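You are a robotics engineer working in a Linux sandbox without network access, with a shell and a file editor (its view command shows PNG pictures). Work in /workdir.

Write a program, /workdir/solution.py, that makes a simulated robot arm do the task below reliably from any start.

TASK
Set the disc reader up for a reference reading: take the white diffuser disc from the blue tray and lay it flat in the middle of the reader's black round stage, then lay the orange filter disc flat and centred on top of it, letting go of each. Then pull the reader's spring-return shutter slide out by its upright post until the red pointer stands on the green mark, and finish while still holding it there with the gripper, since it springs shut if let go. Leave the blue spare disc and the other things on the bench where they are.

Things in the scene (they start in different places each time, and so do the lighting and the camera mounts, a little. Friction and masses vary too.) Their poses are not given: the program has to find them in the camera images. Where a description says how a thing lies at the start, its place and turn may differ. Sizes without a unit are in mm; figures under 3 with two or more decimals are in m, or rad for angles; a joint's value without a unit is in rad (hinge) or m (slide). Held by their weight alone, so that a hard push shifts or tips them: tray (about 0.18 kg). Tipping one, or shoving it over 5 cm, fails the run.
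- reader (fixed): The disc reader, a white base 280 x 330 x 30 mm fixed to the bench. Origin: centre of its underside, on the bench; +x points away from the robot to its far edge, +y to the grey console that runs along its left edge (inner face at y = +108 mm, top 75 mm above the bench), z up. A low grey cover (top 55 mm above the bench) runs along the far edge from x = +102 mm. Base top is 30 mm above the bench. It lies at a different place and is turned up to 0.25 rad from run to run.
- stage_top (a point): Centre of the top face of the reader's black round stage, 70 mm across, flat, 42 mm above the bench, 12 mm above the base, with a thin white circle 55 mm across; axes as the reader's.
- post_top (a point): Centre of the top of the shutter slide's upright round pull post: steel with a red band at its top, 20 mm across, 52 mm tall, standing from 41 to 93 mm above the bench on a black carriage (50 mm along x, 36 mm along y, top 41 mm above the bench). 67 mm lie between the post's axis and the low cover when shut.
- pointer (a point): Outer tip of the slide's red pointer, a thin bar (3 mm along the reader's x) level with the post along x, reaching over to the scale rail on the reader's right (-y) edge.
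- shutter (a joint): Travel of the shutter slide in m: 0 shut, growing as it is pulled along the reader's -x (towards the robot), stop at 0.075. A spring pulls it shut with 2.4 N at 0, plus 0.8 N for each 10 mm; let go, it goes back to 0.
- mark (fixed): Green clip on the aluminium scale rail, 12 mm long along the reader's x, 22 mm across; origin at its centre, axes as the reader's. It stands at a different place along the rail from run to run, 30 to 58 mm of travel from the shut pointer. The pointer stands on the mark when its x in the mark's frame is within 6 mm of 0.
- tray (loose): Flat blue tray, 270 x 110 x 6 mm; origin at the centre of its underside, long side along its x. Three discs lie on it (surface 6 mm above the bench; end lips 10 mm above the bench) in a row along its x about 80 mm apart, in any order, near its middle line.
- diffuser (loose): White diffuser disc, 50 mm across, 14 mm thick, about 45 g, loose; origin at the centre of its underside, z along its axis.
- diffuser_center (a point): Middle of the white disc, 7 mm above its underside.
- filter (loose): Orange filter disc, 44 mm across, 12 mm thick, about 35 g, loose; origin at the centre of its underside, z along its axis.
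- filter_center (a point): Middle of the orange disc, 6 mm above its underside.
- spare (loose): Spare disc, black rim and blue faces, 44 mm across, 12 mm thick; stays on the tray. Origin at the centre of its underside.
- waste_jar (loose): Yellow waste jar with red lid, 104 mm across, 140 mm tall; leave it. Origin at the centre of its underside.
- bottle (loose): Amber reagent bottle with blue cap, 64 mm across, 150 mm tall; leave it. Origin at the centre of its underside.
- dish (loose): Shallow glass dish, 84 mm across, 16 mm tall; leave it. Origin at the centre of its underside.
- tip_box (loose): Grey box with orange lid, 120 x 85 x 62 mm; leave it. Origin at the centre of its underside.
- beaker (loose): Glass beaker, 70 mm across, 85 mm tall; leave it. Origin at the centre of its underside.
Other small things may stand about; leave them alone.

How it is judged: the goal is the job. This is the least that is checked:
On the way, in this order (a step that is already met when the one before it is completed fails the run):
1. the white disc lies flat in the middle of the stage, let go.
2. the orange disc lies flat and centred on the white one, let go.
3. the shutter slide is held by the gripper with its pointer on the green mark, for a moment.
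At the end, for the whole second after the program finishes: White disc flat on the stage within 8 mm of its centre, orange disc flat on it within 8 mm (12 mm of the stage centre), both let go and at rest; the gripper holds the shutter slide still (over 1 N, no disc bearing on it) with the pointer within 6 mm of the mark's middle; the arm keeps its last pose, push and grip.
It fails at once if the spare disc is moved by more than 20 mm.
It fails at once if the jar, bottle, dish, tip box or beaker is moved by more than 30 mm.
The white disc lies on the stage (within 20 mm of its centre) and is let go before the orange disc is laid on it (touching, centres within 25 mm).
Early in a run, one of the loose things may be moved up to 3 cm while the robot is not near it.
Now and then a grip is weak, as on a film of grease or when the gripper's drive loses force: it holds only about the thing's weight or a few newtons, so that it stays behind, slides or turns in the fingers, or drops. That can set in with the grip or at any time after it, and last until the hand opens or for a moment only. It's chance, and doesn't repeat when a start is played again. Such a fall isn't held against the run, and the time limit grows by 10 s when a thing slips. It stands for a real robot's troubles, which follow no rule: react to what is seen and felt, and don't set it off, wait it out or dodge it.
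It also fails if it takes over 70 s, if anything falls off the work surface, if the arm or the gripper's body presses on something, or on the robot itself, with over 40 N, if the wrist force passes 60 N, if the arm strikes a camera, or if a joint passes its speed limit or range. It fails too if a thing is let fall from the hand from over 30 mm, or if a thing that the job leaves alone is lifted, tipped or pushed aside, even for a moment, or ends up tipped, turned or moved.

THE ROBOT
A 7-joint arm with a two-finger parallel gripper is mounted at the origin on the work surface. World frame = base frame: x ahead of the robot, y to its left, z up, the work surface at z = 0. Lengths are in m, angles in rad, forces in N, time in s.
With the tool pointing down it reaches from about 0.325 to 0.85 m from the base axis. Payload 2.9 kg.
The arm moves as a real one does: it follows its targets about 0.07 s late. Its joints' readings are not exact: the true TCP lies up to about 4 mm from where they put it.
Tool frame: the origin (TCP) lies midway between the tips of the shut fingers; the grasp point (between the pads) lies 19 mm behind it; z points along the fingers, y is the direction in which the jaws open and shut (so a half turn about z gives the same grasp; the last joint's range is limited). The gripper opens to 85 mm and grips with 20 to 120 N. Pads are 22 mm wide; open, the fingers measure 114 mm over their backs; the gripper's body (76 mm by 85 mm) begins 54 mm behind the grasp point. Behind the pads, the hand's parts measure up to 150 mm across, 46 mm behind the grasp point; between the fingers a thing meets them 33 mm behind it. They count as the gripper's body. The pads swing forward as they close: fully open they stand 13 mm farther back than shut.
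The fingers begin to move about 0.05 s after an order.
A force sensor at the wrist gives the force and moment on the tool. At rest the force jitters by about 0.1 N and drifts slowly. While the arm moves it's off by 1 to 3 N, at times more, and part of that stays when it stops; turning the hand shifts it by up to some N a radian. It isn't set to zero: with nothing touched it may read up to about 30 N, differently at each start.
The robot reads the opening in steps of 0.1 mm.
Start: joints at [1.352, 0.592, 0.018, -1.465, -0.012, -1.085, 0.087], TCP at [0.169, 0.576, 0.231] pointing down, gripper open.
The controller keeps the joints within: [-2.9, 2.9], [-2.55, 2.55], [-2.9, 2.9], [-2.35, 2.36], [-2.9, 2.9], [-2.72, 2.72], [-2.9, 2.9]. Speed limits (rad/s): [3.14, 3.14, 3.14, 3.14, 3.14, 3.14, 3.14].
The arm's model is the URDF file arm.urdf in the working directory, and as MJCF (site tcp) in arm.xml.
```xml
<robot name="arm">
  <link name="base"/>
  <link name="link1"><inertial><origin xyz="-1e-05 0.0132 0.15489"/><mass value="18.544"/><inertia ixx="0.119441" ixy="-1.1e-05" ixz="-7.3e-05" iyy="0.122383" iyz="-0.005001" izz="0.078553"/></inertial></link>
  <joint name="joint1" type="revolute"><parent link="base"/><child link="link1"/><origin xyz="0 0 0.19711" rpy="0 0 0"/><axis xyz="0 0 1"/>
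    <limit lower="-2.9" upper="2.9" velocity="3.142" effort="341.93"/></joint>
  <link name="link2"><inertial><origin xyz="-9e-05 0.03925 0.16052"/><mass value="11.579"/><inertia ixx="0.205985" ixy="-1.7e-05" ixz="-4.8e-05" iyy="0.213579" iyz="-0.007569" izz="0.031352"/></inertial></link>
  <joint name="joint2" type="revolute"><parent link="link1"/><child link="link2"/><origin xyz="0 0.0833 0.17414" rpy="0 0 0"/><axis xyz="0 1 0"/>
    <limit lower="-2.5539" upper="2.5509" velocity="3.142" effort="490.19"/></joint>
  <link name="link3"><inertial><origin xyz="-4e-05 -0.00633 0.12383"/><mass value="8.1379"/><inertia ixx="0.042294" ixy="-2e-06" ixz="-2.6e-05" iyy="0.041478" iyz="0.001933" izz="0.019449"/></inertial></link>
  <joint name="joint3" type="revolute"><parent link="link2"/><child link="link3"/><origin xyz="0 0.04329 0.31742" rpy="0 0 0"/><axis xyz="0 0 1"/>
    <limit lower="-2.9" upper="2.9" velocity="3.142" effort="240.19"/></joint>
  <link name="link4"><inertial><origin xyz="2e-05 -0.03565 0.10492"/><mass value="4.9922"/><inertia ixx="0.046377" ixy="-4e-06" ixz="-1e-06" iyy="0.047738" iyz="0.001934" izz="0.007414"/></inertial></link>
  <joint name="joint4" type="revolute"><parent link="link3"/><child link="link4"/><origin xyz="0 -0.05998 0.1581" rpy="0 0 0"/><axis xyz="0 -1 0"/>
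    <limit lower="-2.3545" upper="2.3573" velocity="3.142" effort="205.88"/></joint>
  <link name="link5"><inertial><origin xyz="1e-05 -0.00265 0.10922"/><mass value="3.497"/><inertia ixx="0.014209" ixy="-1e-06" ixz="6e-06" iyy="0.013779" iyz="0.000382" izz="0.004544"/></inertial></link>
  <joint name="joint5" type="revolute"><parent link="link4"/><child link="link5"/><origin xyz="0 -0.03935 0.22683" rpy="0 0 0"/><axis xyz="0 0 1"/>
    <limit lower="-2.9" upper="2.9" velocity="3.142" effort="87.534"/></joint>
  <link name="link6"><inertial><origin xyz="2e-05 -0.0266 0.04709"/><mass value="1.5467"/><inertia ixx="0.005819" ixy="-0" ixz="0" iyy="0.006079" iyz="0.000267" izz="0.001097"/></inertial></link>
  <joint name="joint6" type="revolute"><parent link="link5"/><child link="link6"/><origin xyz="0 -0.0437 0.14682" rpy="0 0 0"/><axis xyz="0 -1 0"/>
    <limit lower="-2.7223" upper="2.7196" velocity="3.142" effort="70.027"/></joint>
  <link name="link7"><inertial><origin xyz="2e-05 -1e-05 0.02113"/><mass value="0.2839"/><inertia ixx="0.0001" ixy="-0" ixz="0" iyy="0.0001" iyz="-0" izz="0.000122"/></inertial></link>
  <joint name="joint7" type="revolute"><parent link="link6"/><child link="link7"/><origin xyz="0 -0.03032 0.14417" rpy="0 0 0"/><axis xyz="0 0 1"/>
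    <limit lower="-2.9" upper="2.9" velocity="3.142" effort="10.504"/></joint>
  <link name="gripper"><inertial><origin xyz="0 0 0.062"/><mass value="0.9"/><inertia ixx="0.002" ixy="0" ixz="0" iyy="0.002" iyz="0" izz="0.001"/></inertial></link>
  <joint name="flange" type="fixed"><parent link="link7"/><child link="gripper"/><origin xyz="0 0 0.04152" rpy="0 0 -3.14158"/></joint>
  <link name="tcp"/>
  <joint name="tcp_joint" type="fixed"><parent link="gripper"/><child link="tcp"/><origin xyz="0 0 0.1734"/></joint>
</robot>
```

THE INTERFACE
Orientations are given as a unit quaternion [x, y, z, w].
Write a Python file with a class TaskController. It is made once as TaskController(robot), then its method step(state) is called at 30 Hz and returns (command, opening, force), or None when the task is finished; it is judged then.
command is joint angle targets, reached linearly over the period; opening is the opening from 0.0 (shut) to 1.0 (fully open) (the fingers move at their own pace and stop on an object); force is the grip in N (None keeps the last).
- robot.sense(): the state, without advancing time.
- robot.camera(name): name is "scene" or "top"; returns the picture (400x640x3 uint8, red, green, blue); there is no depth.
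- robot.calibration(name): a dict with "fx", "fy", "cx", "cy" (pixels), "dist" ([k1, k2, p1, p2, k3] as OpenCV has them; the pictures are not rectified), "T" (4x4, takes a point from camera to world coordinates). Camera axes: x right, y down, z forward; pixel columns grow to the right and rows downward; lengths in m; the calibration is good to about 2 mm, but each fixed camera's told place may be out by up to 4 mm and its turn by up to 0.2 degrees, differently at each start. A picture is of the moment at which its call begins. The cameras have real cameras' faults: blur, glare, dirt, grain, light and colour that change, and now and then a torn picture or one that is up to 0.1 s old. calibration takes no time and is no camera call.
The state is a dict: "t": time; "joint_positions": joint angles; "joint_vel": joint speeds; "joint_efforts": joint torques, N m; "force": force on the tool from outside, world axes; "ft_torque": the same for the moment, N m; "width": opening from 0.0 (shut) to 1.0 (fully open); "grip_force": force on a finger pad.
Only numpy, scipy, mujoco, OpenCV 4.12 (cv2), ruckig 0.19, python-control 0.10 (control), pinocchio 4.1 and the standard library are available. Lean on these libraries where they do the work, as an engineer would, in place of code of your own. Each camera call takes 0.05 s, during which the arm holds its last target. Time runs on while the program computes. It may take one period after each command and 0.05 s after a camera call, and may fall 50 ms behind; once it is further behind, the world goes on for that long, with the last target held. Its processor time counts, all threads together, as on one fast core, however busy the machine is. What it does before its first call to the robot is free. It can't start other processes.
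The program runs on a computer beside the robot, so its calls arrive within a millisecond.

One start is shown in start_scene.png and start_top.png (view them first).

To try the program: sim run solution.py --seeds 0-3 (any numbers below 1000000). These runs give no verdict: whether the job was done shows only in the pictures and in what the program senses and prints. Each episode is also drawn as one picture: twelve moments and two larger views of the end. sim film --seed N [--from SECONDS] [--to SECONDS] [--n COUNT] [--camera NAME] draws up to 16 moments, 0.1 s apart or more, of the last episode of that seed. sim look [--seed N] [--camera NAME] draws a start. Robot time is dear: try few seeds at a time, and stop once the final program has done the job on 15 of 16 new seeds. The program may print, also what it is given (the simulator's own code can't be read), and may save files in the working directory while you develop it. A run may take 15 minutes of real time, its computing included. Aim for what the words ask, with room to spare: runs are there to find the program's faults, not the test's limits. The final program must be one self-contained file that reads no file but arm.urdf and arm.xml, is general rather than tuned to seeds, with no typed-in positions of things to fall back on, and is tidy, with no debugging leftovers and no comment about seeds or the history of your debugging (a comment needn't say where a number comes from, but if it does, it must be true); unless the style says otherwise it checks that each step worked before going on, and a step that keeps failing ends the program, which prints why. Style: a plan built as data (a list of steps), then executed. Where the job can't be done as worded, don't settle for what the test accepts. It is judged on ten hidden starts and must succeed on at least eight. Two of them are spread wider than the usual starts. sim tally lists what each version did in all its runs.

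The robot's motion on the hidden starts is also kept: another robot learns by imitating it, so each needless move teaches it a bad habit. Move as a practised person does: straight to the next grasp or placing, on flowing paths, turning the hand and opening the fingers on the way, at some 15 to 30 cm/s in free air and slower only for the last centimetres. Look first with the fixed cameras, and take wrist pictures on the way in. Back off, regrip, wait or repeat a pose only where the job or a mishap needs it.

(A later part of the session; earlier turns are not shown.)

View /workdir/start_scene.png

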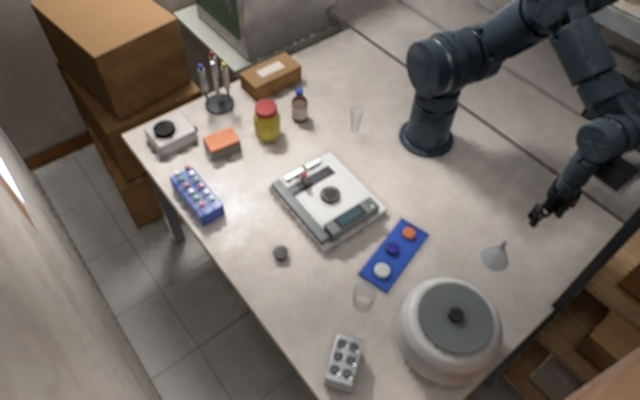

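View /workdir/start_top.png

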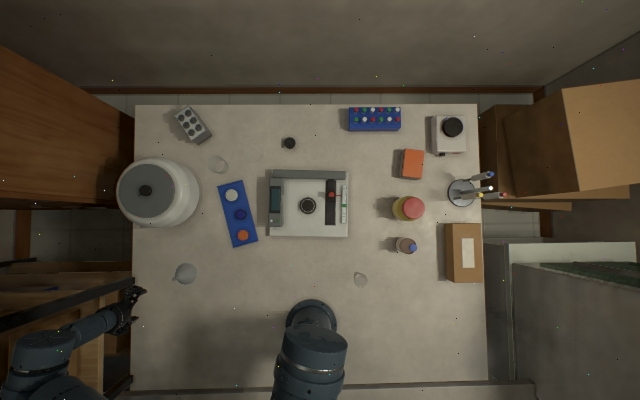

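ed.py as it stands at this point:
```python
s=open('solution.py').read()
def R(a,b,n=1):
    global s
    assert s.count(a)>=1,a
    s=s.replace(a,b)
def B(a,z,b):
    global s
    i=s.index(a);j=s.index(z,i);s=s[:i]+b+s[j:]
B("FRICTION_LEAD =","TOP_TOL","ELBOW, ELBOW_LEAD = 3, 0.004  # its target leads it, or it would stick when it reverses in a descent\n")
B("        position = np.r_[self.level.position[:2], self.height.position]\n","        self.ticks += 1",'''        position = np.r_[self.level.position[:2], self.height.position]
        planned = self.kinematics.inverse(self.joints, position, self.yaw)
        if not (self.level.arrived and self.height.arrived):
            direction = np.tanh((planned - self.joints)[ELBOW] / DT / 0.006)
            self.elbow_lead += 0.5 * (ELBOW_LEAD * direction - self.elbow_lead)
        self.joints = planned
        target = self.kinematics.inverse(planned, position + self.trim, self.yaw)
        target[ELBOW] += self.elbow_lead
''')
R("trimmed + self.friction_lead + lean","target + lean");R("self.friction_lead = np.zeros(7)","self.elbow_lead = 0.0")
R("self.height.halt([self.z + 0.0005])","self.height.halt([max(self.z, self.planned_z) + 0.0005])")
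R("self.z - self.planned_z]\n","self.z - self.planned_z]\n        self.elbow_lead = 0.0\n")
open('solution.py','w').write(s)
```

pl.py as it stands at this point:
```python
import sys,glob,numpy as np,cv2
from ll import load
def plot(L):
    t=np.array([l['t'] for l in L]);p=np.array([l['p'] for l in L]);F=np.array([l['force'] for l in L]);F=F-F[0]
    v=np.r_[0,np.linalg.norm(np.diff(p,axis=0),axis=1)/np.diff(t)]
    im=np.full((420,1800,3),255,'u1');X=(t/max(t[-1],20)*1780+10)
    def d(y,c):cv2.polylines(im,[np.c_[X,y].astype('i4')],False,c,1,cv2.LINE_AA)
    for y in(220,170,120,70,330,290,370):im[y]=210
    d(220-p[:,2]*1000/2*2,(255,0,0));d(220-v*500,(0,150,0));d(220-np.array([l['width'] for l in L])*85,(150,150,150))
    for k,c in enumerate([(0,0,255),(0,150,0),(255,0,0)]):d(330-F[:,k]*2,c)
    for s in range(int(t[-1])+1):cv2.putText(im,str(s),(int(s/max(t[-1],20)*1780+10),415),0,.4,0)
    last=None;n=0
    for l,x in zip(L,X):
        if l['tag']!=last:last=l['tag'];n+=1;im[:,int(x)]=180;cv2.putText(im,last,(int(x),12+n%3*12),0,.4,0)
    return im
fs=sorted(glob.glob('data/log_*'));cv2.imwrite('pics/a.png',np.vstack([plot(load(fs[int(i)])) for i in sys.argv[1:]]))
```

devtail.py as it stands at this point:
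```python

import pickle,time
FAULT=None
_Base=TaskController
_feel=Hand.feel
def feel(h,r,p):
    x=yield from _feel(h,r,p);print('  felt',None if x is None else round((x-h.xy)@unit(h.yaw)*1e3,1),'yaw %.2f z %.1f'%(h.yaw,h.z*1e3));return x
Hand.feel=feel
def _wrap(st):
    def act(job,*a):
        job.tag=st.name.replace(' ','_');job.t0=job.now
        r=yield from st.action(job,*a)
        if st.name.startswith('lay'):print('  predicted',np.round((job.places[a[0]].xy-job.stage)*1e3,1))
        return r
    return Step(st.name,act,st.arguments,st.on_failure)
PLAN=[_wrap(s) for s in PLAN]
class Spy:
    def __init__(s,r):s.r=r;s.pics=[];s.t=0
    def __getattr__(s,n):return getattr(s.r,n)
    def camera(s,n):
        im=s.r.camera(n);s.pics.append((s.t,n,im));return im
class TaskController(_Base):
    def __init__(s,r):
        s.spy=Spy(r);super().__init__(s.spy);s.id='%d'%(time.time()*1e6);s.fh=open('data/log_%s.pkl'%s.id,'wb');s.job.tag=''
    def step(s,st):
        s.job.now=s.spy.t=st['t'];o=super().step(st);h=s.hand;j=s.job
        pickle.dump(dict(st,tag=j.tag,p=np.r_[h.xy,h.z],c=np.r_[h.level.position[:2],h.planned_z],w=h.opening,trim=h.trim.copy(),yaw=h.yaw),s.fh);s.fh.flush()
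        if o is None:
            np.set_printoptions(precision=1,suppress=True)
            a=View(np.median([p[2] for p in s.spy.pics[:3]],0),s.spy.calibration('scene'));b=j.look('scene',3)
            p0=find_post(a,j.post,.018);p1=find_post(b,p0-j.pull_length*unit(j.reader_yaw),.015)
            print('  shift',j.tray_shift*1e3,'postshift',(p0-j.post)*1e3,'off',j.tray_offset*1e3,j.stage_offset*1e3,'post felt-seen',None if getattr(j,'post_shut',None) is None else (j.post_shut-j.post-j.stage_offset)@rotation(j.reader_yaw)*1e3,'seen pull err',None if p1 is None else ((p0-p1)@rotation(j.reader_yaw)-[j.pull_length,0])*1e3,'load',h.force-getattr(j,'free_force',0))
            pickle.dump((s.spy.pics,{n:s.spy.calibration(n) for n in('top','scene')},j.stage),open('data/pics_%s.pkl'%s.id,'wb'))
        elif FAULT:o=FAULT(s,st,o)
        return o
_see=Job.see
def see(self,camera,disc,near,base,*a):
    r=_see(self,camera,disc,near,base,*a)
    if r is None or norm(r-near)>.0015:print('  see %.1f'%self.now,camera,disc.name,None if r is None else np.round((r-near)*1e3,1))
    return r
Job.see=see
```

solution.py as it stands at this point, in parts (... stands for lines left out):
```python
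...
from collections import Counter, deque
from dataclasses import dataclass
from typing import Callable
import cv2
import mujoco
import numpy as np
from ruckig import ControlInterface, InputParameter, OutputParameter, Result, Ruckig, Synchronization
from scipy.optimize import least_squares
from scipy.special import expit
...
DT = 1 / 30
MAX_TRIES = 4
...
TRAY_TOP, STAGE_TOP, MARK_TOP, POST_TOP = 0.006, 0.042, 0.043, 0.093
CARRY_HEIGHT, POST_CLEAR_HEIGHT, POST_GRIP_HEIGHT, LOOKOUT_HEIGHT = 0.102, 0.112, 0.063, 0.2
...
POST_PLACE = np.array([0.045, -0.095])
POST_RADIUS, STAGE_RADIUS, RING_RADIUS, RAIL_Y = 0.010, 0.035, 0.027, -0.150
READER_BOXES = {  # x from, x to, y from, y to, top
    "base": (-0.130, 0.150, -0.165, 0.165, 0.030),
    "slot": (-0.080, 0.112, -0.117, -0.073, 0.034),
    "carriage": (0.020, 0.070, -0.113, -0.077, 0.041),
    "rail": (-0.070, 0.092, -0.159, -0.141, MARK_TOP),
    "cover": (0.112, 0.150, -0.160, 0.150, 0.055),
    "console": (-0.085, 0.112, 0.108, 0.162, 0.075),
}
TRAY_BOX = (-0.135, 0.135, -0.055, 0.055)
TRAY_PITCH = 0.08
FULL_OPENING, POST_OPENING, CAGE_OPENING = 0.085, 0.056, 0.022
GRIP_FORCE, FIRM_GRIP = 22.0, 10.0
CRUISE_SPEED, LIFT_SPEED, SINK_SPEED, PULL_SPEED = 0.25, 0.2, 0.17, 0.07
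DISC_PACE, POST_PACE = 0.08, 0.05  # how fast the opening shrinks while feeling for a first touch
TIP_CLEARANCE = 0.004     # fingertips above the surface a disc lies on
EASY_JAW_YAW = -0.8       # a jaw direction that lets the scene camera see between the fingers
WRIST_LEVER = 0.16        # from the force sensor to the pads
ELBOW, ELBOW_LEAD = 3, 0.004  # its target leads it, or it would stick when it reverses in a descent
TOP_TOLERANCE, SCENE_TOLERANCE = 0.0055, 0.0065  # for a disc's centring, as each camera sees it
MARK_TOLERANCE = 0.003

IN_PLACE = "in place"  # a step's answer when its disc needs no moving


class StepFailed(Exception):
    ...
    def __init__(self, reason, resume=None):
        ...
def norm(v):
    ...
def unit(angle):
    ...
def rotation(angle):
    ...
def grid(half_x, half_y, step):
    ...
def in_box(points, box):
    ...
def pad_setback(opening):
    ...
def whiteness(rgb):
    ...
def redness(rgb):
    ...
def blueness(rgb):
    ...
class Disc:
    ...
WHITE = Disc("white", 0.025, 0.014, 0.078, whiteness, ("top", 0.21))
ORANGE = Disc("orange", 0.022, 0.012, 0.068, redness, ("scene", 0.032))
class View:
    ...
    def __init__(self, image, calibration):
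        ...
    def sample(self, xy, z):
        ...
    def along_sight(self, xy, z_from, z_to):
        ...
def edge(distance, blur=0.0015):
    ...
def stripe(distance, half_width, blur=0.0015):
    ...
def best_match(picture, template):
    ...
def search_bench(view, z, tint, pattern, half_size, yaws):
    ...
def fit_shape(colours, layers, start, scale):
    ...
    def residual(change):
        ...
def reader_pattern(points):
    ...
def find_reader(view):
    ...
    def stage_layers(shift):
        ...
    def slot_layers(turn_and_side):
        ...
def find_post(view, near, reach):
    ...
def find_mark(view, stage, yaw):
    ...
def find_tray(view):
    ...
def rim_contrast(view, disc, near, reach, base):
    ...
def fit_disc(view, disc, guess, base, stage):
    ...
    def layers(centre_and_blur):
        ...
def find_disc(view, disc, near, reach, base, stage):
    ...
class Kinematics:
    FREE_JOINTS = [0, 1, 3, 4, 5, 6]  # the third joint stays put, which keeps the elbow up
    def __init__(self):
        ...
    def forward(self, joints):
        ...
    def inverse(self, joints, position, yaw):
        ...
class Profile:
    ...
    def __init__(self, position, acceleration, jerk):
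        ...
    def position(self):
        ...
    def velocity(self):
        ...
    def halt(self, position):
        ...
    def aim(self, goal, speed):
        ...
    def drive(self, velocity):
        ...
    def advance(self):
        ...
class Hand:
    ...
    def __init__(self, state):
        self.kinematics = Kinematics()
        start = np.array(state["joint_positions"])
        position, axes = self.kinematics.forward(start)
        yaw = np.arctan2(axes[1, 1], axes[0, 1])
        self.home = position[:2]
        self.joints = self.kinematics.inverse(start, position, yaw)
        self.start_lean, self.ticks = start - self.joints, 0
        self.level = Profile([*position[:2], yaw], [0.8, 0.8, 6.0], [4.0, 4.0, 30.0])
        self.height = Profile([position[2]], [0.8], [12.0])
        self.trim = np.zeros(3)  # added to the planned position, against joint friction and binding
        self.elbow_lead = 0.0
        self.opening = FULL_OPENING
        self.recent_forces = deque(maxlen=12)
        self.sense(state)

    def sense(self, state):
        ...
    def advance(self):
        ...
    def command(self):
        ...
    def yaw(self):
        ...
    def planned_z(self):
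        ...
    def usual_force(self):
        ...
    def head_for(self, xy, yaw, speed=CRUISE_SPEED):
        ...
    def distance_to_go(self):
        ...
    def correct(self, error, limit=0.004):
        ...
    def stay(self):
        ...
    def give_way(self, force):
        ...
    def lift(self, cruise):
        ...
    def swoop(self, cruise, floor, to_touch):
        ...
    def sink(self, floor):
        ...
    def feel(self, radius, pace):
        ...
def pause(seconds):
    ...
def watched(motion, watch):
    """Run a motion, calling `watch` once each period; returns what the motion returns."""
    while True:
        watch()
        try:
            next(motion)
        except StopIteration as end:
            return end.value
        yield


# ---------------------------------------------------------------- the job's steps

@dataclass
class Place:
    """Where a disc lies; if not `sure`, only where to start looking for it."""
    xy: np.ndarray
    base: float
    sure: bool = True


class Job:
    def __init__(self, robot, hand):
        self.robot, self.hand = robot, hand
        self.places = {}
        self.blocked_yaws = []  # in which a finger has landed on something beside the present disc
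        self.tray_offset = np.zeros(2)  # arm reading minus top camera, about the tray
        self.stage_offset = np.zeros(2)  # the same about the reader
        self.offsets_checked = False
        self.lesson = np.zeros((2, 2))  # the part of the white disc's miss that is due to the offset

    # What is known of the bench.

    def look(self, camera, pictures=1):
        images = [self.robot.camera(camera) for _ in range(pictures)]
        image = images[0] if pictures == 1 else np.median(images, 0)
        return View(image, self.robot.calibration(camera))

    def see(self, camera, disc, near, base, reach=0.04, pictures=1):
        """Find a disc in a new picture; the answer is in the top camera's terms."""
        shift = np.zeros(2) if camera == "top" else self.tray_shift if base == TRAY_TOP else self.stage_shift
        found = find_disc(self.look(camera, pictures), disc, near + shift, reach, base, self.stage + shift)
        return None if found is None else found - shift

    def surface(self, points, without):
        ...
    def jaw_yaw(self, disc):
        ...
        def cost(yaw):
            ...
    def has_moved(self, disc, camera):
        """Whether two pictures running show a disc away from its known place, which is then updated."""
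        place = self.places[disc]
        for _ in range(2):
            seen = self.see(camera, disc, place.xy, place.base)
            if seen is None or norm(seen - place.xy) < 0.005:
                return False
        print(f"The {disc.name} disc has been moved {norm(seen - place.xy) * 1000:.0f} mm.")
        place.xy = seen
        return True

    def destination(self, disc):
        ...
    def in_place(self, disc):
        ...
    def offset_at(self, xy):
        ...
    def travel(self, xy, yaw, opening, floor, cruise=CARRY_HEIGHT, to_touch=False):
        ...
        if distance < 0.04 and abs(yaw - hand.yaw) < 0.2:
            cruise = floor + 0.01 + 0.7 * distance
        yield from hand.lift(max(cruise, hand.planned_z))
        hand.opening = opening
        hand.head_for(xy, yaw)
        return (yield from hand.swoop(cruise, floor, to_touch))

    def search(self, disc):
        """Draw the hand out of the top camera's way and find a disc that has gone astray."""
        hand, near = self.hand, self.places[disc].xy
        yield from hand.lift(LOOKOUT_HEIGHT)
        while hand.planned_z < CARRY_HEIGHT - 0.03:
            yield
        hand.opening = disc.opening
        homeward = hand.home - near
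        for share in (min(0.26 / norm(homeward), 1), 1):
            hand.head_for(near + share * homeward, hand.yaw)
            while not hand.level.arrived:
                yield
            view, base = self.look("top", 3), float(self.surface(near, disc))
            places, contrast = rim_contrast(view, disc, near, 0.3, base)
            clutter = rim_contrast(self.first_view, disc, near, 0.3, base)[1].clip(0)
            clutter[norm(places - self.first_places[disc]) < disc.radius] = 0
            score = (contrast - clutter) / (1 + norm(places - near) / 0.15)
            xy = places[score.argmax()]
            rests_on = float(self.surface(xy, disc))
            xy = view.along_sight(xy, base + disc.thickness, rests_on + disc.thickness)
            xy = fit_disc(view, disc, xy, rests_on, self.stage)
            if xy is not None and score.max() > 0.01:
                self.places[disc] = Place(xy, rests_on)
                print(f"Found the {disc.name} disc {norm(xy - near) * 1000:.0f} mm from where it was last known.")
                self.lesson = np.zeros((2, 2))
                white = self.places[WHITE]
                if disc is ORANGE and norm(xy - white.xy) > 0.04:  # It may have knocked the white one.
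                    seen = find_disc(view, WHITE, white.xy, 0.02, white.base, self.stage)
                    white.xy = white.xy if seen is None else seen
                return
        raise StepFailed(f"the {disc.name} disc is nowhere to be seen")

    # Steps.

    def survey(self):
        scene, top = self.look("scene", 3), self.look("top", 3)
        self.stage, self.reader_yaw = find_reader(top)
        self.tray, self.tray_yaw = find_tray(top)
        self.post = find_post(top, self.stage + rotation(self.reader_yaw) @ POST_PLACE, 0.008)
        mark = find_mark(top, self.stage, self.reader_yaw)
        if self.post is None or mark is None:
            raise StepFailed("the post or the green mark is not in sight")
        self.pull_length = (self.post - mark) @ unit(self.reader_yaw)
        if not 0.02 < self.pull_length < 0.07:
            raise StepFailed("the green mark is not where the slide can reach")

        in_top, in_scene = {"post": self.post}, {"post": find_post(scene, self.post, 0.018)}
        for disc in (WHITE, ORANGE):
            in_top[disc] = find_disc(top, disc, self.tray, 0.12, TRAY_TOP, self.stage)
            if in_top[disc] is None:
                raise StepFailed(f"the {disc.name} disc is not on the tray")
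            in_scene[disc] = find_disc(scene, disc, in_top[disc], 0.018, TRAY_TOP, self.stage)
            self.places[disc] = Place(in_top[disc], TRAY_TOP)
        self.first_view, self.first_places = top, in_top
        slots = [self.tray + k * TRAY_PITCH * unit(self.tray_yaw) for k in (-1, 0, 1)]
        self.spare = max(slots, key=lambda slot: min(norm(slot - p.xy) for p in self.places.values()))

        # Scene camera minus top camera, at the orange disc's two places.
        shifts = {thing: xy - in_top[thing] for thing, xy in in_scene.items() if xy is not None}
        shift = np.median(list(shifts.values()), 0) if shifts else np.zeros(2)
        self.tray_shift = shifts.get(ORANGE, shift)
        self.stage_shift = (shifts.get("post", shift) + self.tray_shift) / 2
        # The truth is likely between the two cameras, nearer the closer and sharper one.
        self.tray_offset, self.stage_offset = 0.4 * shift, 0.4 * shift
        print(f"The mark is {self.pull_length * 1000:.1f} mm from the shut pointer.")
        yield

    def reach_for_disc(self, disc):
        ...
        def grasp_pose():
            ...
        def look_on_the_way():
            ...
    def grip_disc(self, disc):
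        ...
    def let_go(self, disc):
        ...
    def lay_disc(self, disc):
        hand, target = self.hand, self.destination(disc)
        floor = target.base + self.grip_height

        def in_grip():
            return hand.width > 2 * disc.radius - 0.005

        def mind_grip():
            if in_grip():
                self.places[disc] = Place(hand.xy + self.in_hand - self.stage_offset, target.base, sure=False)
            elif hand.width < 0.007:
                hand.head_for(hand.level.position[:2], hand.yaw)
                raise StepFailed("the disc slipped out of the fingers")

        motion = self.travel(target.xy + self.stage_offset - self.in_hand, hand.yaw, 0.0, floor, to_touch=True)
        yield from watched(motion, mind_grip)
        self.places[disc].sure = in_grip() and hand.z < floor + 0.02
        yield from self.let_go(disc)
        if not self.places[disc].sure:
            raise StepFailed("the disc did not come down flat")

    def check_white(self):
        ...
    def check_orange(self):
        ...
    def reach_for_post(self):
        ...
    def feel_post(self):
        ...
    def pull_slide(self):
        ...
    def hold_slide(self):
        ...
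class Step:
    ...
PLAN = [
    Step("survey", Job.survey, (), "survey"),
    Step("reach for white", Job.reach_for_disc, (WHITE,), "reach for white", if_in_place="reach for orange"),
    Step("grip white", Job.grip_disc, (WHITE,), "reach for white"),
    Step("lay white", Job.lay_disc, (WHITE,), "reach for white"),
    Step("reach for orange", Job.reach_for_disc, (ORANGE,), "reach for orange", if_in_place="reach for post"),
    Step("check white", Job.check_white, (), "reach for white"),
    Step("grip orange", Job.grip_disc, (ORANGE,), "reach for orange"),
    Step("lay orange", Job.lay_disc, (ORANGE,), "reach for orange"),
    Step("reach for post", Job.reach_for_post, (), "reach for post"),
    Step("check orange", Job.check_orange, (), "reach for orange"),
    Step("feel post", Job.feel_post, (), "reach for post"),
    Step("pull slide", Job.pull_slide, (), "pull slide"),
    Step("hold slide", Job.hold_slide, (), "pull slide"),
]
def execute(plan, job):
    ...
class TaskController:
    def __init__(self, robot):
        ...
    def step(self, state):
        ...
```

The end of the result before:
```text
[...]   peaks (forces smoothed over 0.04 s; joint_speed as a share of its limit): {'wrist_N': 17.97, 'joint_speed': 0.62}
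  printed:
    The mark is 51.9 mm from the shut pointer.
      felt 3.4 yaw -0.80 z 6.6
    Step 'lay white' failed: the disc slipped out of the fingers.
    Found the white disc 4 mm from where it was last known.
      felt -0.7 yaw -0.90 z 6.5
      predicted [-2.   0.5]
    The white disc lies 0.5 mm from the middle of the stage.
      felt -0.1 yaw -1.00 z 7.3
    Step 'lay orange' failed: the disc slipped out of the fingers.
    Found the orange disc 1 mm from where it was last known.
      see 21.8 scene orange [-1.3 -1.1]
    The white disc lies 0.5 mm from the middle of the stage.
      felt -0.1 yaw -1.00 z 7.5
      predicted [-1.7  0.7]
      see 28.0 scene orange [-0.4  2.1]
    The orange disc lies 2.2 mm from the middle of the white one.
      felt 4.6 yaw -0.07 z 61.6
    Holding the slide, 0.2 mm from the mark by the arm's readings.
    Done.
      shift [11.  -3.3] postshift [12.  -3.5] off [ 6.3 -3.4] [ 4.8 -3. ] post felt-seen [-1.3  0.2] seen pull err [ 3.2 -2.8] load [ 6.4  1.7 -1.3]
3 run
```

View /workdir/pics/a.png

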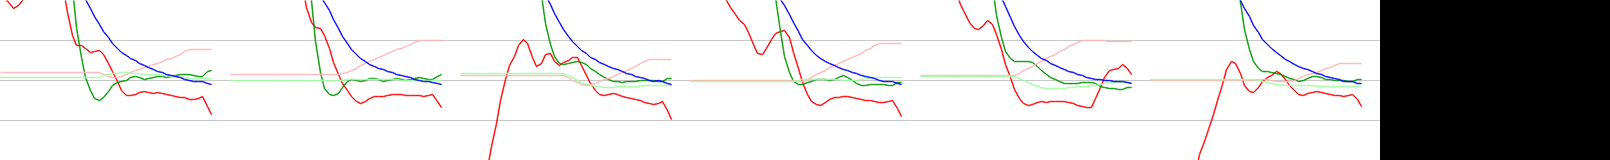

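```bash
cd /workdir; cat edh.py > ed.py; cat >> ed.py <<'E'
R("ELBOW_LEAD = 3, 0.004","ELBOW_LEAD = 3, 0.002")
R('''            elif hand.width < 0.007:
                hand.head_for(hand.level.position[:2], hand.yaw)
''','''            elif hand.grip == 0 or hand.width < 0.007:
''')
B("    def __init__(self, robot, hand):","    # What is known",'''    def __init__(self, robot, hand):
        self.robot, self.hand = robot, hand
        # Found by the survey.
        self.stage = self.reader_yaw = self.post = self.pull_length = None
        self.tray = self.tray_yaw = self.spare = None
        self.first_view, self.first_places, self.places = None, {}, {}
        self.tray_shifts, self.stage_shift = {}, None  # scene camera minus top camera
        self.tray_offset = self.stage_offset = None    # arm reading minus top camera
        # Learnt on the way.
        self.offsets_checked = False
        self.lesson = np.zeros((2, 2))  # picks the part of the white disc's miss that is due to the offset
        self.blocked_yaws = []          # in which a finger has landed on something beside the present disc
        self.in_hand = self.grip_height = None  # the held disc's centre from the TCP, the TCP over its underside
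        self.free_force = self.post_shut = self.post_goal = None

''')
R("self.tray_shift if base == TRAY_TOP","self.tray_shifts[disc] if base == TRAY_TOP")
B("        # Scene camera minus top camera, at","        shifts = {","")
R('''        self.tray_shift = shifts.get(ORANGE, shift)
        self.stage_shift = (shifts.get("post", shift) + self.tray_shift) / 2''','''        self.tray_shifts = {disc: shifts.get(disc, shift) for disc in self.places}
        self.stage_shift = (shifts.get("post", shift) + self.tray_shifts[ORANGE]) / 2''')
B("    def search(self","    # Steps.",'''    def search(self, disc):
        """Find a disc that has gone astray: right below the hand if it is there, else from above."""
        hand, near = self.hand, self.places[disc].xy
        if self.surface(near, disc) == TRAY_TOP and norm(near - hand.xy) < 0.03:
            hand.head_for(near + self.tray_offset, hand.yaw)
            hand.height.aim([CARRY_HEIGHT - 0.025], [LIFT_SPEED])
            hand.opening = disc.opening
            yield from pause(0.2)
            while not hand.height.arrived:
                yield
            seen = self.see("scene", disc, near, TRAY_TOP, 0.02, pictures=2)
            if seen is not None and self.surface(seen, disc) == TRAY_TOP:
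                print(f"The {disc.name} disc is still on the tray.")
                self.places[disc] = Place(seen, TRAY_TOP)
                return

        yield from hand.lift(LOOKOUT_HEIGHT)
        while hand.planned_z < CARRY_HEIGHT - 0.03:
            yield
        hand.opening = disc.opening
        homeward = hand.home - near
        for share in (min(0.26 / norm(homeward), 1), 1):
            hand.head_for(near + share * homeward, hand.yaw)
            while not hand.level.arrived:
                yield
            view = self.look("top", 3)
            place = self.find_stray(view, disc, near)
            if place is not None:
                break
        else:
            raise StepFailed(f"the {disc.name} disc is nowhere to be seen")
        print(f"Found the {disc.name} disc {norm(place.xy - near) * 1000:.0f} mm from where it was last known.")
        self.places[disc], self.lesson = place, np.zeros((2, 2))
        white = self.places[WHITE]
        if disc is ORANGE and norm(place.xy - white.xy) > 0.04:  # It may have knocked the white one.
            seen = find_disc(view, WHITE, white.xy, 0.02, white.base, self.stage)
            if seen is not None:
                white.xy = seen

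    def find_stray(self, view, disc, near):
        """The likeliest place of a disc around `near`, discounting what stood there from the start."""
        base = float(self.surface(near, disc))
        places, contrast = rim_contrast(view, disc, near, 0.3, base)
        clutter = rim_contrast(self.first_view, disc, near, 0.3, base)[1].clip(0)
        clutter[norm(places - self.first_places[disc]) < disc.radius] = 0
        score = (contrast - clutter) / (1 + norm(places - near) / 0.15)
        guess = places[score.argmax()]
        rests_on = float(self.surface(guess, disc))
        guess = view.along_sight(guess, base + disc.thickness, rests_on + disc.thickness)
        xy = fit_disc(view, disc, guess, rests_on, self.stage)
        return Place(xy, rests_on) if xy is not None and score.max() > 0.01 else None

''')
R('''                raise StepFailed("the disc slipped out of the fingers")''','''                hand.head_for(hand.level.position[:2], hand.yaw)
                raise StepFailed("the disc slipped out of the fingers")''')
R("        self.home = position[:2]\n","        self.home = position[:2]\n        self.goal, self.goal_yaw = self.home, yaw\n")
R('''        """Whether two pictures running show''','''        """Whether two pictures in a row show''')
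open('solution.py','w').write(s)
E
python ed.py; python -m pyflakes solution.py 2>&1 | head; awk 'length>120' solution.py
sed -i "s/j.tray_shift\*1e3/j.stage_shift*1e3/" devtail.py
(cat solution.py devtail.py fault.py; echo "FAULT=both(drop('lay_white',lambda j,h:h.z>.012),drop('lay_orange',lambda j,h:norm(h.xy-j.stage)<.24))") > devf.py; sim run devf.py --seeds 18-19 | grep -v drawn; python pl.py -2 -1
```

View /workdir/pics/a.png

```text
seed 18: stopped at 5.48 s: the program stopped with an error, or used up its computing time (5.48 s, 0.16 s of it while the program computed)
  peaks (forces smoothed over 0.04 s; joint_speed as a share of its limit): {'wrist_N': 5.5, 'joint_speed': 0.17}
  printed:
    Traceback (most recent call last):
      File "/workdir/devf.py", line 969, in step
        s.job.now=s.spy.t=st['t'];o=super().step(st);h=s.hand;j=s.job
                                    ~~~~~~~~~~~~^^^^
      File "/workdir/devf.py", line 940, in step
        next(self.steps)
        ~~~~^^^^^^^^^^^^
      File "/workdir/devf.py", line 919, in execute
        answer = yield from step.action(job, *step.arguments)
                 ^^^^^^^^^^^^^^^^^^^^^^^^^^^^^^^^^^^^^^^^^^^^
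      File "/workdir/devf.py", line 955, in act
        r=yield from st.action(job,*a)
          ^^^^^^^^^^^^^^^^^^^^^^^^^^^^
      File "/workdir/devf.py", line 707, in reach_for_disc
        yield from self.search(disc)
      File "/workdir/devf.py", line 627, in search
        seen = self.see("scene", disc, near, TRAY_TOP, 0.02, pictures=2)
    TypeError: see() got an unexpected keyword argument 'pictures'
    The mark is 30.6 mm from the shut pointer.
      felt 0.7 yaw -0.80 z 7.1
      DROP 4.6083 [-0.05041171  0.37874037] 0.014277674156135511
    Step 'lay white' failed: the disc slipped out of the fingers.
seed 19: stopped at 5.36 s: the program stopped with an error, or used up its computing time (5.36 s, 0.21 s of it while the program computed)
  peaks (forces smoothed over 0.04 s; joint_speed as a share of its limit): {'wrist_N': 5.92, 'joint_speed': 0.16}
  printed:
    Traceback (most recent call last):
      File "/workdir/devf.py", line 969, in step
        s.job.now=s.spy.t=st['t'];o=super().step(st);h=s.hand;j=s.job
                                    ~~~~~~~~~~~~^^^^
      File "/workdir/devf.py", line 940, in step
        next(self.steps)
        ~~~~^^^^^^^^^^^^
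      File "/workdir/devf.py", line 919, in execute
        answer = yield from step.action(job, *step.arguments)
                 ^^^^^^^^^^^^^^^^^^^^^^^^^^^^^^^^^^^^^^^^^^^^
      File "/workdir/devf.py", line 955, in act
        r=yield from st.action(job,*a)
          ^^^^^^^^^^^^^^^^^^^^^^^^^^^^
      File "/workdir/devf.py", line 707, in reach_for_disc
        yield from self.search(disc)
      File "/workdir/devf.py", line 627, in search
        seen = self.see("scene", disc, near, TRAY_TOP, 0.02, pictures=2)
    TypeError: see() got an unexpected keyword argument 'pictures'
    The mark is 49.0 mm from the shut pointer.
      felt 2.0 yaw -0.80 z 6.8
      DROP 4.4917 [0.08475611 0.45942346] 0.012414387205027522
    Step 'lay white' failed: the disc slipped out of the fingers.
2 run
```

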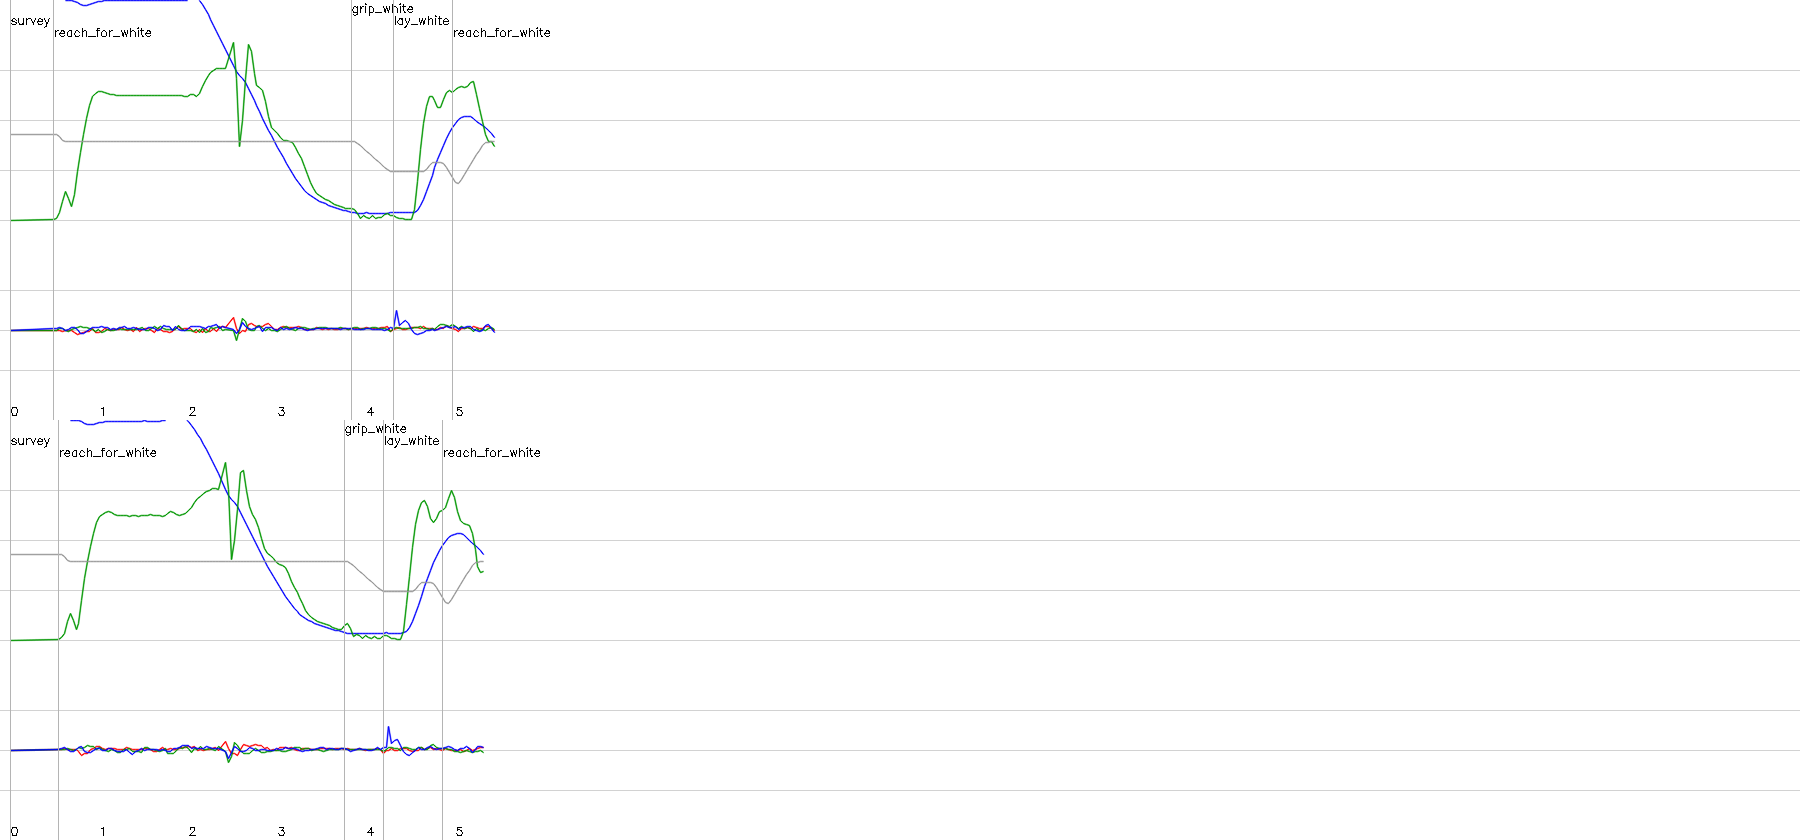

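```bash
cd /workdir; cat edh.py > ed.py; cat >> ed.py <<'E'
R('''            hand.height.aim([CARRY_HEIGHT - 0.025], [LIFT_SPEED])
            hand.opening = disc.opening
            yield from pause(0.2)
            while not hand.height.arrived:
''','''            hand.height.aim([CARRY_HEIGHT], [LIFT_SPEED])
            hand.opening = disc.opening
            while not (hand.height.arrived and hand.level.arrived):
''')
R("return hand.width > 2 * disc.radius - 0.005","return hand.width > 2 * disc.radius - 0.003")
R('''            if in_grip():
                self''','''            if in_grip() and hand.grip > 0:
                self''')
R("elif hand.grip == 0 or hand.width < 0.007:","elif not in_grip() and (hand.grip == 0 or hand.width < 0.007):")
R('''        motion = self.travel(target.xy + self''','''        self.places[disc].sure = False
        motion = self.travel(target.xy + self''')
R("        self.places[disc].sure = in_grip() and hand.z < floor + 0.02\n","        self.places[disc].sure = in_grip() and hand.z < floor + 0.02 and hand.distance_to_go() < 0.005\n")
open('solution.py','w').write(s)
E
python ed.py; sed -i 's/def see(self,camera,disc,near,base,\*a)/def see(self,camera,disc,near,base,*a,**k)/; s/_see(self,camera,disc,near,base,\*a)/_see(self,camera,disc,near,base,*a,**k)/' devtail.py
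(cat solution.py devtail.py fault.py; echo "FAULT=both(drop('lay_white',lambda j,h:h.z>.008),drop('lay_orange',lambda j,h:norm(h.xy-j.stage)<.26))") > devf.py; sim run devf.py --seeds 18-19 | grep -v drawn; python pl.py -2 -1
```

View /workdir/pics/a.png

```text
seed 18: ran (29.86 s, 0.28 s of it while the program computed)
  peaks (forces smoothed over 0.04 s; joint_speed as a share of its limit): {'wrist_N': 13.94, 'joint_speed': 0.49}
  printed:
    The mark is 30.6 mm from the shut pointer.
      felt 0.7 yaw -0.80 z 7.1
      DROP 4.575 [-0.04929397  0.37947173] 0.009803197512907341
    Step 'lay white' failed: the disc slipped out of the fingers.
      see 6.4 scene white [-2.9 -0.8]
    The white disc is still on the tray.
      felt -0.7 yaw -0.80 z 6.5
      predicted [-1.7 -0.3]
      see 11.3 scene orange [-1.5 -1.3]
      see 14.6 top white [-1.6  0. ]
    The white disc lies 1.6 mm from the middle of the stage.
      felt -0.1 yaw -0.80 z 7.7
      DROP 16.4917 [-0.1238942   0.22476133] 0.10378194305132268
    Step 'lay orange' failed: the disc slipped out of the fingers.
    Found the orange disc 44 mm from where it was last known.
      see 21.8 top white [-1.6  0. ]
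    The white disc lies 1.6 mm from the middle of the stage.
      felt -1.4 yaw -0.80 z 1.7
      predicted [ 1.1 -1.3]
      see 26.6 scene orange [ 2.3 -1.6]
    The orange disc lies 2.8 mm from the middle of the white one.
      felt 2.9 yaw -0.21 z 62.8
    Holding the slide, 0.2 mm from the mark by the arm's readings.
    Done.
      shift [3.9 5.8] postshift [3.5 5. ] off [1.8 1.5] [1.8 1.3] post felt-seen [-1.8 -2.1] seen pull err [ 3.  -1.9] load [5.6 1.5 0.7]
seed 19: ran (30.57 s, 0.23 s of it while the program computed)
  peaks (forces smoothed over 0.04 s; joint_speed as a share of its limit): {'wrist_N': 11.52, 'joint_speed': 0.35}
  printed:
    The mark is 49.0 mm from the shut pointer.
      felt 2.0 yaw -0.80 z 6.8
      DROP 4.3417 [0.08632615 0.46055472] 0.008643378430693516
    Step 'lay white' failed: the disc slipped out of the fingers.
      see 6.1 scene white [-1.1 -1.2]
    The white disc is still on the tray.
      felt 0.0 yaw -0.90 z 6.9
      predicted [ 0.2 -0.1]
      see 14.9 top white [ 4.3 -2.2]
    The white disc lies 4.8 mm from the middle of the stage.
      felt -1.4 yaw -0.90 z 7.8
      DROP 16.825 [-0.03340108  0.25344192] 0.10287622101140101
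    Step 'lay orange' failed: the disc slipped out of the fingers.
    Found the orange disc 27 mm from where it was last known.
      see 22.4 top white [ 4.3 -2.3]
    The white disc lies 4.9 mm from the middle of the stage.
      felt -0.1 yaw -0.30 z 1.8
      predicted [ 7.7 -3.5]
      see 27.0 scene orange [ 2.1 -3.2]
    The orange disc lies 3.8 mm from the middle of the white one.
      felt 2.9 yaw -0.22 z 62.6
    Holding the slide, 0.1 mm from the mark by the arm's readings.
    Done.
      shift [-3.8 -0.5] postshift [-3.   0.5] off [ 1.2 -4.1] [-2.2 -1.5] post felt-seen [-1.2 -1.2] seen pull err [3.1 2.2] load [6.8 2.  1.3]
2 run
```

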